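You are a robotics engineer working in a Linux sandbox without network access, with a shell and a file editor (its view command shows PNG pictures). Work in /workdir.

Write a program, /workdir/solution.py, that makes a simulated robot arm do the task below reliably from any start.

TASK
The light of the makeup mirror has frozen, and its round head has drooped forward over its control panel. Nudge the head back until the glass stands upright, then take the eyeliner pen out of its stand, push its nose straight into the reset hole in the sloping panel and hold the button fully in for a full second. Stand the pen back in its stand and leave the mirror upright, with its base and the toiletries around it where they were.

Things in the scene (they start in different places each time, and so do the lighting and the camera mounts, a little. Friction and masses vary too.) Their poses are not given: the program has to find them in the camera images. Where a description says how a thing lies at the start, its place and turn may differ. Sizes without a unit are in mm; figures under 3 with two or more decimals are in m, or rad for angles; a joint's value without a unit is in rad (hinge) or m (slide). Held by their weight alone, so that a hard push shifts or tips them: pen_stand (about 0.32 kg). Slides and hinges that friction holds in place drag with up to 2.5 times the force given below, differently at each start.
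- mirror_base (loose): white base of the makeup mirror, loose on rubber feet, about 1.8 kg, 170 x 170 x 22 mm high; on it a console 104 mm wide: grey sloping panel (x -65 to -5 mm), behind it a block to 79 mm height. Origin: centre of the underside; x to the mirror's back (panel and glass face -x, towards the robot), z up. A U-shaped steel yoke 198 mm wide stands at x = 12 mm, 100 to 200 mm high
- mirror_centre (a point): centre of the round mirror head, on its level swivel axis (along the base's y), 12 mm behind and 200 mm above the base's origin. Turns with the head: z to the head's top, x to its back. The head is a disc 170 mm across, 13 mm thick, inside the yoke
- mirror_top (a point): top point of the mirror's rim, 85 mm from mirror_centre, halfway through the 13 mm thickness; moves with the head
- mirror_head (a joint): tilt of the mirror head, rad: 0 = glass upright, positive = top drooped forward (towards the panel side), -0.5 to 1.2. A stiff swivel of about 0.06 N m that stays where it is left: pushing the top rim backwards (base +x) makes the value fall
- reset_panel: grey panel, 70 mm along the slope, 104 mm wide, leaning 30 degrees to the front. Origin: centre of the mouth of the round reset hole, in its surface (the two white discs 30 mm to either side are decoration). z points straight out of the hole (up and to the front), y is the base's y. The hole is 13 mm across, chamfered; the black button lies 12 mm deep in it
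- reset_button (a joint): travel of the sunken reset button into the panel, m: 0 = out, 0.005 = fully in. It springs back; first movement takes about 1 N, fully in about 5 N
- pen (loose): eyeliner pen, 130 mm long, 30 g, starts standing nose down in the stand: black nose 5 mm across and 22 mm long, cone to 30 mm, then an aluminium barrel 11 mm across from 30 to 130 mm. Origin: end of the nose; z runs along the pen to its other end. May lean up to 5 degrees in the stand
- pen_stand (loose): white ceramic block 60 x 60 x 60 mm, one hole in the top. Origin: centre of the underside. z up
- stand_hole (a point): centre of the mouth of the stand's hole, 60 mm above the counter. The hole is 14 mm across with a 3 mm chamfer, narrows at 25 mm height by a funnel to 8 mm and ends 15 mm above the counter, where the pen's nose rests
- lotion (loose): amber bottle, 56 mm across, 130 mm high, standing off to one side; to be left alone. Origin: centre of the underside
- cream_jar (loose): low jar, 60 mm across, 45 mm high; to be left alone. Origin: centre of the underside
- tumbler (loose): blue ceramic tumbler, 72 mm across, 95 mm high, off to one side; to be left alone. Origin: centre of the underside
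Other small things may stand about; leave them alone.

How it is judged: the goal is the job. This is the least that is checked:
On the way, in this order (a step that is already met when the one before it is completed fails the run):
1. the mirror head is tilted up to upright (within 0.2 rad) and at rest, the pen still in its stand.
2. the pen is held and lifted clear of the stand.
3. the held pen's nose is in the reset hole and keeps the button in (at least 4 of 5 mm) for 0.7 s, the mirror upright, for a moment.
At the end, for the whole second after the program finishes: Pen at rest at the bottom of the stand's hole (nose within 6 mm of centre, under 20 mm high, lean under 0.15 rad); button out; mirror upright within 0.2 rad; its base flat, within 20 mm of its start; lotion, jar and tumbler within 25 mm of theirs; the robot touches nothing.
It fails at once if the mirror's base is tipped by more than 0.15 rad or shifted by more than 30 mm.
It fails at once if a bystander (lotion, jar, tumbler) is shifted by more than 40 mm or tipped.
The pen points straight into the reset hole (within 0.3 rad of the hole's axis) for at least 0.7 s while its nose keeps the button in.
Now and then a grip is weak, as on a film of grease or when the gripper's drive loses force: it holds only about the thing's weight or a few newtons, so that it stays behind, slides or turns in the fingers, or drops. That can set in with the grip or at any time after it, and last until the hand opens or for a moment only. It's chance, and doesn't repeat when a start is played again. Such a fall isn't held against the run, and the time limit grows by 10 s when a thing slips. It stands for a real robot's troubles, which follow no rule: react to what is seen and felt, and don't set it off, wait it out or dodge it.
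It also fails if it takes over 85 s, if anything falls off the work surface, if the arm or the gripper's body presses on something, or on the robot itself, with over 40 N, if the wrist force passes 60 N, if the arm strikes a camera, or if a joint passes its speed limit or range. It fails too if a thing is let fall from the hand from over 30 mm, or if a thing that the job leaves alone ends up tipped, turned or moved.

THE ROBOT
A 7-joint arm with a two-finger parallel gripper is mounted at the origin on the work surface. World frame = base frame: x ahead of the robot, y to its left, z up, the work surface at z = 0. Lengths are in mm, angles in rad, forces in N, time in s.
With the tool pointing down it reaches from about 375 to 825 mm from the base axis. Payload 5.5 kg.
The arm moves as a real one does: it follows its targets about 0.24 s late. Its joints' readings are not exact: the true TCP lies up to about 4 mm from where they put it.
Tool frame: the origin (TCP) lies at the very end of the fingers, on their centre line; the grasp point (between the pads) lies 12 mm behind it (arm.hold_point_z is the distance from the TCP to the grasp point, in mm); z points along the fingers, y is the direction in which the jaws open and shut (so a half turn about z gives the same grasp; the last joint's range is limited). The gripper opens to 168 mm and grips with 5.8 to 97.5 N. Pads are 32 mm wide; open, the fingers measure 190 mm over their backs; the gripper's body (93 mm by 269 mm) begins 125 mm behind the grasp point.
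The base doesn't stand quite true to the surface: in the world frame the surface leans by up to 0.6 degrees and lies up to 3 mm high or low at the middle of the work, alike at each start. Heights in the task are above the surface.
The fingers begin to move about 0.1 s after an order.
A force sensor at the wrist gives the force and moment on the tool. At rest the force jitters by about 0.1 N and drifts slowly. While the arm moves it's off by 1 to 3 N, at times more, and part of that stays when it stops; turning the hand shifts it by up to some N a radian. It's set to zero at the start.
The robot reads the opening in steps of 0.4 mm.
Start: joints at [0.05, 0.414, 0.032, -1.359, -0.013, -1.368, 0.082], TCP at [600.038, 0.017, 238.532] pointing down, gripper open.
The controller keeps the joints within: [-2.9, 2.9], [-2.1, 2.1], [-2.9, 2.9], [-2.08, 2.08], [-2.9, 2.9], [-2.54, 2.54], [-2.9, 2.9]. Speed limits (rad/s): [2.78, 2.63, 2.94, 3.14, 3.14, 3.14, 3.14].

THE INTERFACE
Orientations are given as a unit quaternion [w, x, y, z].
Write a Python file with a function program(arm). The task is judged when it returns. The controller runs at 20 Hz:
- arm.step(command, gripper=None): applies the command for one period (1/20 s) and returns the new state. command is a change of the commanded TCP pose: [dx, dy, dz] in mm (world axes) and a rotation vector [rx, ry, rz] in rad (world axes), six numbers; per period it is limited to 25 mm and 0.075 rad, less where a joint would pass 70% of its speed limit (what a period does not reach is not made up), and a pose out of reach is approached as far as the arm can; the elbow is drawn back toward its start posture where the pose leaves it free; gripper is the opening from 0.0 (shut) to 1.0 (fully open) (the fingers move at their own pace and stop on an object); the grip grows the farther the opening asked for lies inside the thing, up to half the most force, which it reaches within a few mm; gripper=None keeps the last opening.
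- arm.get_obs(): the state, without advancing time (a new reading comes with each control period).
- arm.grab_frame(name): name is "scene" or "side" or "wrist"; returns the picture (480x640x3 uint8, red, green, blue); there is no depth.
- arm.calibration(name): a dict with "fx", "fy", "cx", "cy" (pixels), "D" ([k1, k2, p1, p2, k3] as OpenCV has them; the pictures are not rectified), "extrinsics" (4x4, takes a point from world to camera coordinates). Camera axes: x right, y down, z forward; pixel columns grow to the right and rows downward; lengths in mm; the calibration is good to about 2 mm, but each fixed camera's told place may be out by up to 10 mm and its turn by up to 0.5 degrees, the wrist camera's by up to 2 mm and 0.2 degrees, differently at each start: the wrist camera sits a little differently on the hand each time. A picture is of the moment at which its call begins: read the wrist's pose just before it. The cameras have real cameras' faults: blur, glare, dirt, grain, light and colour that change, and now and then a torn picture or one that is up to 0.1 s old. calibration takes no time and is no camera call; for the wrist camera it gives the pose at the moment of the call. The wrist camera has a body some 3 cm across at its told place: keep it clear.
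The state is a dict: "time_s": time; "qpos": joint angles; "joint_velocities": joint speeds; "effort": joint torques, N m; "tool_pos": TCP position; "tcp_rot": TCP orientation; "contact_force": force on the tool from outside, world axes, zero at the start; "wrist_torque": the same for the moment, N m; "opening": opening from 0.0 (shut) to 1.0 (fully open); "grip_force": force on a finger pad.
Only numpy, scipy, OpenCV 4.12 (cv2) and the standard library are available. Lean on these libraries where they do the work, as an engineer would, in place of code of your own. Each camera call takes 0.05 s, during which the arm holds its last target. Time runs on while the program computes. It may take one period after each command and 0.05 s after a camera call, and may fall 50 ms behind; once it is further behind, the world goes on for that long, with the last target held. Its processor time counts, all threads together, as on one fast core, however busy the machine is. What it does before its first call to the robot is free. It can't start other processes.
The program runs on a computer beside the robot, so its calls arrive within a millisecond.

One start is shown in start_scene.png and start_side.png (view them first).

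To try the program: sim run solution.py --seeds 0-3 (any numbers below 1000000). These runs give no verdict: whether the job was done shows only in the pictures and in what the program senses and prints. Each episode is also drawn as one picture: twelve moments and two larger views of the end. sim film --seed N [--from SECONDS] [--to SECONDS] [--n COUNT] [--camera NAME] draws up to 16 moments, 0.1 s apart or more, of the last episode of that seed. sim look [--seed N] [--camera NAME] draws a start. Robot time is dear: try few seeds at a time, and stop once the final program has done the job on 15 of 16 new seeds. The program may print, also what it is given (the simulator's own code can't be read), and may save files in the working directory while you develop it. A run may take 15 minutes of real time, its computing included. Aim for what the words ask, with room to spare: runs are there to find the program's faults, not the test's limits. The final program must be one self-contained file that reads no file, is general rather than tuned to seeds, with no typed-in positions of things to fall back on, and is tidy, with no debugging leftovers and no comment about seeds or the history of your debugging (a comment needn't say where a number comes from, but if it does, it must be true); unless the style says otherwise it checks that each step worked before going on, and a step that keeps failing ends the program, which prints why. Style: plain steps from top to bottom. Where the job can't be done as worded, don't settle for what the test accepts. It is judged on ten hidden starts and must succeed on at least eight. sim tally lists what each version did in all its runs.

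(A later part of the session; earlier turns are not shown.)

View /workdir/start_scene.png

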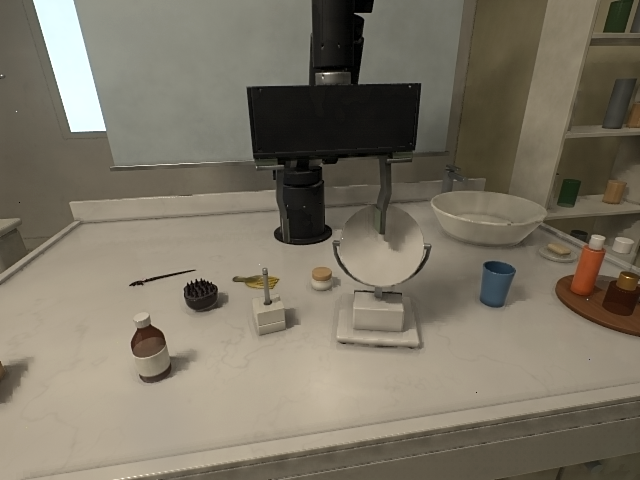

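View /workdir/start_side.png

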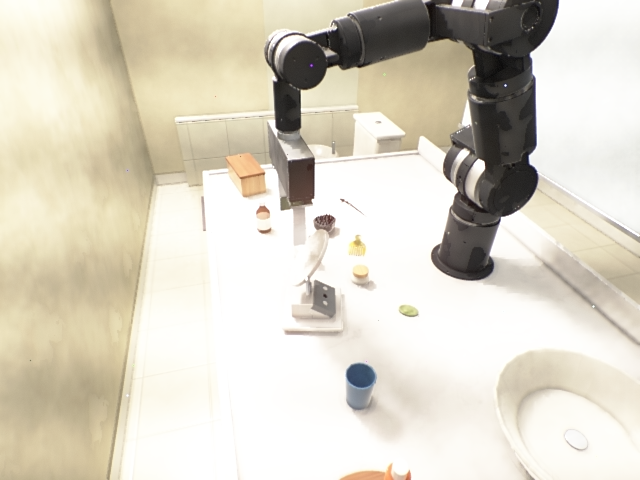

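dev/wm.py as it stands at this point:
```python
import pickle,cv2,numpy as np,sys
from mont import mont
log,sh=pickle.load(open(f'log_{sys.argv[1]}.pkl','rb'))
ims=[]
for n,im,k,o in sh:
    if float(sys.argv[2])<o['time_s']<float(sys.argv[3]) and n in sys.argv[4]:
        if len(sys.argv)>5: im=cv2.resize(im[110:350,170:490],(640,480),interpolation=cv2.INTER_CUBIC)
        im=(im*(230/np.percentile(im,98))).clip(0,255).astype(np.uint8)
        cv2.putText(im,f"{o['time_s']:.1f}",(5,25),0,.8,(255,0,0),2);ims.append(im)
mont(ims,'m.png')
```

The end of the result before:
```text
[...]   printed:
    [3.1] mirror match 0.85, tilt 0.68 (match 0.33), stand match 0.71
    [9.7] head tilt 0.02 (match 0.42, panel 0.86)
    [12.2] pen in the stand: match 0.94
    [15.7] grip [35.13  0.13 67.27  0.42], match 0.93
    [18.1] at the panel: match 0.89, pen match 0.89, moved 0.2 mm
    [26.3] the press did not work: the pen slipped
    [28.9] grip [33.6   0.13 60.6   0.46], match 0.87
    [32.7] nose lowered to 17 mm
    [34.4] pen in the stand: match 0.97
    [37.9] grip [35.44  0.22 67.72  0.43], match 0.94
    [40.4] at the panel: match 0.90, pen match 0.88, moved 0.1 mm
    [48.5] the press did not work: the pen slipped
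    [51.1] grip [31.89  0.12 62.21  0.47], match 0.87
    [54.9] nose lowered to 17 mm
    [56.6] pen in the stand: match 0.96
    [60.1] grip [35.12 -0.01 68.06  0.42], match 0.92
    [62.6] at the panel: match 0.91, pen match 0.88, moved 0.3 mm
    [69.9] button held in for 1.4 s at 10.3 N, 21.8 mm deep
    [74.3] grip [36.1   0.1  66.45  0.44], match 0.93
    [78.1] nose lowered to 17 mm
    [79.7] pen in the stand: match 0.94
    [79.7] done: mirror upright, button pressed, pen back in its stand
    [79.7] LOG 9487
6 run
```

```bash
cd /workdir/dev; cat > pr.py <<'E'
import pickle,numpy as np,sys
np.set_printoptions(precision=2,suppress=True,linewidth=170)
from scipy.spatial.transform import Rotation as R
log,sh=pickle.load(open(f'/workdir/dev/log_{sys.argv[1]}.pkl','rb'))
L=[o for o in log if float(sys.argv[2])<o['time_s']<float(sys.argv[3])]
x=R.from_quat(L[0]['tcp_rot'],scalar_first=True).apply([1,0,0]);r=R.from_euler('ZY',[np.arctan2(x[1],x[0]),-np.pi/6]).inv()
C=np.cumsum([o['cmd'][:3] for o in L],0)
for o,c in list(zip(L,C))[::int(sys.argv[4])]: print(round(o['time_s'],2),r.apply(o['tool_pos']-L[0]['tool_pos']),r.apply(c)[2].round(2),r.apply(o['contact_force']-L[0]['contact_force']),round(o['grip_force'],1),o['qpos'])
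E
python3 pr.py 9487 20.3 25.6 3;echo; python3 pr.py 9487 65 70 3; echo; python3 pr.py 4223 21 26 3; python3 wm.py 62036 0 46 wristscene
```

View /workdir/dev/m.png

```text
20.32 [0. 0. 0.] -0.6 [0. 0. 0.] 23.9 [-0.16  0.36 -0.19 -1.76  0.12 -0.94 -0.42]
20.48 [ 0.73 -0.05 -0.9 ] -2.4 [ 0.1  -0.53  0.07] 23.9 [-0.16  0.36 -0.18 -1.76  0.12 -0.94 -0.41]
20.62 [ 1.37 -0.1  -2.05] -4.2 [ 0.27 -0.14 -0.23] 23.9 [-0.17  0.36 -0.18 -1.76  0.12 -0.94 -0.41]
20.77 [ 2.12 -0.17 -3.21] -6.0 [ 0.25 -0.42 -0.04] 23.9 [-0.17  0.36 -0.17 -1.76  0.12 -0.93 -0.41]
20.93 [ 2.42 -0.24 -4.78] -7.8 [ 0.36 -0.32  0.36] 23.9 [-0.18  0.36 -0.17 -1.76  0.12 -0.93 -0.41]
21.07 [ 1.52 -0.11 -7.28] -9.6 [ 0.15 -0.26  0.04] 23.9 [-0.18  0.36 -0.16 -1.76  0.11 -0.93 -0.41]
21.23 [ 1.03 -0.07 -9.46] -11.4 [-0.47 -0.07 -0.49] 23.9 [-0.18  0.37 -0.16 -1.76  0.11 -0.92 -0.4 ]
21.38 [  0.99  -0.09 -11.29] -12.5 [-0.07 -0.43  0.1 ] 23.9 [-0.19  0.37 -0.15 -1.76  0.11 -0.92 -0.4 ]
21.52 [  0.91  -0.05 -12.71] -13.25 [-0.24  0.15 -0.02] 23.9 [-0.19  0.37 -0.15 -1.76  0.11 -0.92 -0.4 ]
21.68 [  0.97  -0.08 -13.63] -14.0 [-0.12  0.07  0.18] 23.9 [-0.19  0.37 -0.14 -1.77  0.11 -0.91 -0.4 ]
21.82 [  0.99  -0.09 -14.43] -14.75 [0.13 0.04 0.12] 23.9 [-0.19  0.37 -0.14 -1.77  0.11 -0.91 -0.4 ]
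21.98 [  0.97  -0.08 -15.21] -15.5 [-0.14 -0.04  0.14] 23.9 [-0.2   0.37 -0.14 -1.77  0.11 -0.91 -0.4 ]
22.12 [  0.98  -0.07 -15.98] -16.25 [ 0.18  0.02 -0.11] 23.9 [-0.2   0.37 -0.13 -1.77  0.1  -0.91 -0.39]
22.27 [  0.96  -0.06 -16.74] -17.0 [-0.15 -0.12  0.24] 23.9 [-0.2   0.37 -0.13 -1.77  0.1  -0.91 -0.39]
22.43 [  0.99  -0.05 -17.5 ] -17.75 [-0.1  -0.02 -0.1 ] 23.9 [-0.2   0.37 -0.13 -1.77  0.1  -0.91 -0.39]
22.57 [  0.96  -0.07 -18.24] -18.5 [ 0.19 -0.19  0.01] 23.9 [-0.2   0.37 -0.13 -1.77  0.1  -0.91 -0.39]
22.73 [  0.96  -0.05 -19.  ] -19.25 [-0.09 -0.41 -0.  ] 23.9 [-0.21  0.38 -0.12 -1.77  0.1  -0.9  -0.39]
22.88 [  0.97  -0.08 -19.74] -20.0 [ 0.17 -0.57  0.28] 23.9 [-0.21  0.38 -0.12 -1.77  0.1  -0.9  -0.39]
23.02 [  0.9   -0.08 -20.44] -20.75 [-0.08 -0.23  1.48] 23.9 [-0.21  0.38 -0.12 -1.77  0.1  -0.9  -0.39]
23.18 [  0.92  -0.09 -21.19] -21.5 [-0.25 -0.36  2.1 ] 23.9 [-0.21  0.38 -0.12 -1.77  0.1  -0.9  -0.39]
23.32 [  0.91  -0.08 -21.93] -22.22 [0.1  0.05 2.44] 23.9 [-0.21  0.38 -0.11 -1.77  0.1  -0.9  -0.39]
23.48 [  0.93  -0.08 -22.68] -22.88 [0.02 0.29 2.8 ] 23.9 [-0.21  0.38 -0.11 -1.77  0.09 -0.9  -0.39]
23.62 [  0.94  -0.08 -23.38] -23.52 [ 0.15 -0.17  2.48] 23.9 [-0.22  0.38 -0.11 -1.77  0.09 -0.9  -0.38]
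23.77 [  0.94  -0.07 -24.05] -24.18 [ 0.08 -0.07  2.44] 23.9 [-0.22  0.38 -0.11 -1.77  0.09 -0.9  -0.38]
23.93 [  0.98  -0.08 -24.71] -24.84 [-0.01  0.01  2.84] 23.9 [-0.22  0.38 -0.11 -1.77  0.09 -0.89 -0.38]
24.07 [  0.95  -0.06 -25.37] -25.47 [ 0.03 -0.6   2.56] 23.9 [-0.22  0.38 -0.1  -1.77  0.09 -0.89 -0.38]
24.23 [  0.95  -0.06 -26.03] -26.14 [-0.14 -0.19  2.37] 23.9 [-0.22  0.38 -0.1  -1.77  0.09 -0.89 -0.38]
24.38 [  0.96  -0.08 -26.68] -26.81 [ 0.15 -0.25  2.58] 23.9 [-0.22  0.38 -0.1  -1.77  0.09 -0.89 -0.38]
24.52 [  0.96  -0.07 -27.33] -25.96 [ 0.18 -0.19  2.26] 23.9 [-0.22  0.38 -0.1  -1.77  0.09 -0.89 -0.38]
24.68 [  0.7  -0.1 -27.5] -21.67 [ 0.31 -0.12  2.34] 23.9 [-0.22  0.38 -0.1  -1.77  0.09 -0.89 -0.38]
24.82 [  0.54  -0.45 -26.78] -14.53 [ 0.2  -0.03  0.32] 23.9 [-0.22  0.38 -0.1  -1.78  0.09 -0.89 -0.38]
24.98 [  0.91   0.25 -20.52] -7.03 [0.15 0.16 0.25] 23.9 [-0.22  0.37 -0.1  -1.78  0.09 -0.9  -0.38]
25.12 [  2.18   1.16 -12.61] 0.09 [0.19 0.52 0.46] 23.9 [-0.22  0.36 -0.1  -1.78  0.09 -0.91 -0.38]
25.27 [ 2.28  1.37 -5.27] 4.35 [-0.32 -0.51  0.04] 23.9 [-0.22  0.34 -0.1  -1.78  0.08 -0.93 -0.38]
25.43 [1.67 0.26 0.52] 5.4 [ 0.03 -0.58  0.66] 23.9 [-0.23  0.33 -0.1  -1.78  0.08 -0.94 -0.38]
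25.57 [1.34 0.07 3.21] 6.47 [-0.06 -0.62  0.17] 23.9 [-0.23  0.33 -0.1  -1.78  0.08 -0.94 -0.38]

65.03 [0. 0. 0.] -0.6 [0. 0. 0.] 48.7 [-0.16  0.36 -0.19 -1.76  0.13 -0.94 -0.41]
65.18 [ 0.67 -0.07 -1.23] -2.4 [-0.3  -0.28 -0.32] 48.7 [-0.16  0.36 -0.19 -1.76  0.12 -0.93 -0.41]
65.33 [ 1.23 -0.13 -2.55] -4.2 [-0.33  0.21 -0.32] 48.7 [-0.17  0.36 -0.18 -1.76  0.12 -0.93 -0.41]
65.48 [ 0.61 -0.04 -4.85] -6.0 [-0.27 -0.04 -0.35] 48.7 [-0.17  0.36 -0.17 -1.76  0.12 -0.93 -0.41]
65.63 [-0.09  0.01 -7.18] -7.8 [-0.24  0.54 -0.32] 48.7 [-0.17  0.37 -0.17 -1.76  0.12 -0.92 -0.4 ]
65.78 [-0.2   0.01 -9.1 ] -9.25 [-0.57  0.18 -0.77] 48.7 [-0.18  0.37 -0.16 -1.76  0.12 -0.92 -0.4 ]
65.93 [ -0.27   0.02 -10.7 ] -10.0 [-0.44 -0.01 -0.09] 48.7 [-0.18  0.37 -0.16 -1.76  0.11 -0.92 -0.4 ]
66.08 [ -0.27   0.02 -11.76] -10.75 [-0.51  0.5  -0.21] 48.7 [-0.18  0.37 -0.15 -1.76  0.11 -0.92 -0.4 ]
66.23 [ -0.19   0.   -12.58] -11.5 [-0.42  0.62 -0.02] 48.7 [-0.19  0.37 -0.15 -1.77  0.11 -0.91 -0.4 ]
66.38 [ -0.19   0.02 -13.35] -12.25 [-0.3   0.31  0.14] 48.7 [-0.19  0.37 -0.15 -1.77  0.11 -0.91 -0.4 ]
66.53 [ -0.22   0.01 -14.13] -13.0 [-0.07  0.06 -0.13] 48.7 [-0.19  0.37 -0.14 -1.77  0.11 -0.91 -0.39]
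66.68 [ -0.26   0.01 -14.88] -13.75 [-0.17  0.31 -0.48] 48.7 [-0.19  0.37 -0.14 -1.77  0.11 -0.91 -0.39]
66.83 [ -0.24   0.01 -15.63] -14.5 [-0.33 -0.06 -0.55] 48.7 [-0.2   0.37 -0.14 -1.77  0.11 -0.91 -0.39]
66.98 [ -0.25   0.02 -16.4 ] -15.25 [-0.44 -0.03 -0.32] 48.7 [-0.2   0.37 -0.13 -1.77  0.1  -0.91 -0.39]
67.13 [ -0.23   0.01 -17.14] -16.0 [-0.74  0.13 -0.38] 48.7 [-0.2   0.37 -0.13 -1.77  0.1  -0.9  -0.39]
67.28 [ -0.25  -0.   -17.89] -16.75 [-0.34  0.31 -0.1 ] 48.7 [-0.2   0.37 -0.13 -1.77  0.1  -0.9  -0.39]
67.43 [ -0.27   0.01 -18.61] -17.5 [-0.01  0.5   0.41] 48.7 [-0.2   0.37 -0.12 -1.77  0.1  -0.9  -0.39]
67.58 [ -0.25   0.01 -19.34] -18.25 [-0.08  0.31  1.19] 48.7 [-0.21  0.38 -0.12 -1.77  0.1  -0.9  -0.39]
67.73 [ -0.27   0.   -20.09] -19.0 [-0.31  0.76  1.75] 48.7 [-0.21  0.38 -0.12 -1.77  0.1  -0.9  -0.38]
67.88 [ -0.25  -0.   -20.84] -19.72 [-0.1   0.81  2.19] 48.7 [-0.21  0.38 -0.12 -1.77  0.1  -0.9  -0.38]
68.03 [ -0.28   0.02 -21.57] -20.37 [-0.1   1.    2.83] 48.7 [-0.21  0.38 -0.11 -1.77  0.1  -0.9  -0.38]
68.18 [ -0.3    0.03 -22.26] -20.95 [-0.15  0.78  3.27] 48.7 [-0.21  0.38 -0.11 -1.77  0.1  -0.9  -0.38]
68.33 [ -0.28   0.02 -22.87] -21.44 [0.14 0.85 3.94] 48.7 [-0.21  0.38 -0.11 -1.77  0.1  -0.89 -0.38]
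68.48 [ -0.27   0.03 -23.41] -21.87 [0.08 0.76 4.02] 48.7 [-0.22  0.38 -0.11 -1.77  0.09 -0.89 -0.38]
68.63 [ -0.38  -0.03 -23.75] -22.12 [0.4  0.85 8.38] 48.7 [-0.22  0.38 -0.11 -1.77  0.09 -0.89 -0.38]
68.78 [ -0.44  -0.06 -23.94] -22.09 [ 0.73  0.93 10.83] 48.7 [-0.22  0.38 -0.11 -1.77  0.09 -0.89 -0.38]
68.93 [ -0.51  -0.1  -24.05] -21.91 [ 1.26  1.35 12.71] 48.7 [-0.22  0.38 -0.1  -1.77  0.09 -0.89 -0.38]
69.08 [ -0.67  -0.12 -24.16] -21.59 [ 1.77  1.56 14.14] 48.7 [-0.22  0.38 -0.1  -1.77  0.09 -0.89 -0.38]
69.23 [ -0.84  -0.17 -24.24] -21.17 [ 1.55  1.62 15.3 ] 48.7 [-0.22  0.38 -0.1  -1.78  0.09 -0.89 -0.38]
69.38 [ -1.06  -0.16 -24.31] -20.67 [ 1.96  1.71 16.26] 48.7 [-0.22  0.38 -0.1  -1.78  0.09 -0.89 -0.38]
69.53 [ -1.28  -0.23 -24.38] -20.08 [ 2.15  1.92 17.13] 48.7 [-0.22  0.38 -0.1  -1.78  0.09 -0.89 -0.38]
69.68 [ -1.48  -0.28 -24.41] -19.48 [ 2.44  2.24 17.56] 48.7 [-0.22  0.38 -0.1  -1.78  0.09 -0.89 -0.38]
69.83 [ -1.33  -0.24 -24.17] -18.95 [ 1.47  2.09 12.83] 48.7 [-0.22  0.38 -0.1  -1.78  0.09 -0.89 -0.38]
69.98 [ -1.18  -0.21 -23.86] -18.44 [1.2  1.72 9.03] 48.7 [-0.22  0.38 -0.1  -1.78  0.09 -0.89 -0.38]

21.03 [0. 0. 0.] -0.6 [0. 0. 0.] 48.7 [-0.07  0.32 -0.28 -1.87  0.14 -0.87 -0.26]
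21.18 [-0.03  0.01 -1.8 ] -2.05 [ 0.32 -0.17 -0.29] 48.7 [-0.07  0.32 -0.28 -1.87  0.14 -0.86 -0.26]
21.33 [-0.08  0.01 -3.42] -2.8 [ 0.48  0.45 -0.44] 48.7 [-0.08  0.32 -0.28 -1.87  0.14 -0.86 -0.26]
21.48 [-0.07 -0.02 -4.46] -3.55 [ 0.13  0.35 -0.41] 48.7 [-0.08  0.32 -0.27 -1.87  0.14 -0.86 -0.26]
21.63 [ 0.    0.01 -5.27] -4.3 [ 0.11  0.18 -0.57] 48.7 [-0.08  0.32 -0.27 -1.87  0.14 -0.86 -0.26]
21.78 [-0.03  0.03 -6.02] -5.05 [0.14 0.51 0.66] 48.7 [-0.08  0.32 -0.27 -1.87  0.14 -0.86 -0.26]
21.93 [-0.05 -0.   -6.77] -5.8 [0.08 0.57 1.1 ] 48.7 [-0.09  0.32 -0.26 -1.87  0.14 -0.85 -0.26]
22.08 [-0.05  0.   -7.54] -6.55 [0.09 0.58 1.41] 48.7 [-0.09  0.33 -0.26 -1.87  0.13 -0.85 -0.26]
22.23 [-0.05  0.02 -8.29] -7.27 [0.03 0.89 2.11] 48.7 [-0.09  0.33 -0.26 -1.87  0.13 -0.85 -0.26]
22.38 [-0.08  0.01 -9.02] -7.89 [0.3  0.95 2.98] 48.7 [-0.09  0.33 -0.25 -1.87  0.13 -0.85 -0.26]
22.53 [-0.08  0.01 -9.68] -8.39 [-0.01  0.58  3.48] 48.7 [-0.1   0.33 -0.25 -1.87  0.13 -0.85 -0.26]
22.68 [ -0.07   0.03 -10.24] -8.83 [-0.01  0.92  3.97] 48.7 [-0.1   0.33 -0.25 -1.87  0.13 -0.85 -0.26]
22.83 [ -0.08   0.01 -10.72] -9.2 [-0.07  0.77  4.37] 48.7 [-0.1   0.33 -0.25 -1.87  0.13 -0.85 -0.25]
22.98 [ -0.17  -0.03 -11.02] -9.38 [0.36 1.14 8.41] 48.8 [-0.1   0.33 -0.24 -1.87  0.13 -0.85 -0.25]
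23.13 [ -0.31  -0.07 -11.23] -9.34 [ 0.78  1.26 11.58] 48.8 [-0.1   0.33 -0.24 -1.87  0.13 -0.85 -0.25]
23.28 [ -0.55  -0.11 -11.41] -9.07 [ 1.23  1.41 14.07] 48.8 [-0.11  0.33 -0.24 -1.87  0.13 -0.85 -0.25]
23.43 [ -0.82  -0.15 -11.55] -8.61 [ 1.75  1.65 15.86] 48.8 [-0.11  0.33 -0.24 -1.87  0.13 -0.85 -0.25]
23.58 [ -1.16  -0.22 -11.68] -8.03 [ 1.79  1.79 17.73] 48.8 [-0.11  0.33 -0.24 -1.87  0.13 -0.85 -0.25]
23.73 [ -1.51  -0.3  -11.78] -7.43 [ 1.8   2.12 19.06] 48.8 [-0.11  0.33 -0.24 -1.87  0.12 -0.85 -0.25]
23.88 [ -1.4   -0.29 -11.58] -6.83 [ 1.74  2.09 14.81] 48.8 [-0.11  0.33 -0.23 -1.88  0.12 -0.85 -0.25]
24.03 [ -1.17  -0.23 -11.24] -6.5 [ 0.86  1.66 10.09] 48.8 [-0.11  0.33 -0.23 -1.88  0.12 -0.85 -0.25]
24.18 [ -1.04  -0.23 -10.98] -6.48 [0.64 1.3  6.91] 48.8 [-0.11  0.32 -0.23 -1.88  0.12 -0.85 -0.25]
24.33 [ -1.02  -0.18 -10.89] -6.61 [0.52 1.29 5.58] 48.8 [-0.11  0.32 -0.23 -1.88  0.12 -0.85 -0.25]
24.48 [ -1.08  -0.17 -10.89] -6.81 [0.66 1.27 5.81] 48.8 [-0.12  0.32 -0.23 -1.88  0.12 -0.85 -0.25]
24.63 [ -1.16  -0.17 -10.96] -6.97 [0.9  1.3  6.58] 48.8 [-0.12  0.32 -0.23 -1.88  0.12 -0.85 -0.24]
24.78 [ -1.23  -0.18 -11.04] -7.03 [1.21 1.32 7.7 ] 48.8 [-0.12  0.32 -0.22 -1.88  0.12 -0.85 -0.24]
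24.93 [ -1.25  -0.17 -11.07] -7.03 [1.34 1.26 8.12] 48.8 [-0.12  0.32 -0.22 -1.88  0.12 -0.85 -0.24]
25.08 [ -1.26  -0.15 -11.07] -7.03 [1.61 1.19 8.  ] 48.8 [-0.12  0.32 -0.22 -1.88  0.12 -0.85 -0.24]
25.23 [ -1.3   -0.16 -11.06] -7.03 [1.77 1.14 7.81] 48.8 [-0.12  0.32 -0.22 -1.88  0.12 -0.85 -0.24]
25.38 [ -1.32  -0.14 -11.06] -7.03 [1.84 1.16 7.78] 48.8 [-0.12  0.32 -0.22 -1.88  0.11 -0.85 -0.24]
25.53 [ -1.36  -0.13 -11.04] -7.03 [1.82 1.11 7.61] 48.8 [-0.12  0.32 -0.22 -1.88  0.11 -0.85 -0.24]
25.68 [ -1.34  -0.12 -11.03] -7.03 [1.95 1.07 7.48] 48.8 [-0.13  0.32 -0.22 -1.88  0.11 -0.85 -0.24]
25.83 [ -1.35  -0.1  -11.02] -7.04 [1.98 0.99 7.36] 48.8 [-0.13  0.32 -0.21 -1.88  0.11 -0.85 -0.24]
25.98 [ -1.38  -0.11 -11.01] -6.7 [2.23 0.99 7.37] 48.8 [-0.13  0.32 -0.21 -1.88  0.11 -0.85 -0.24]
```

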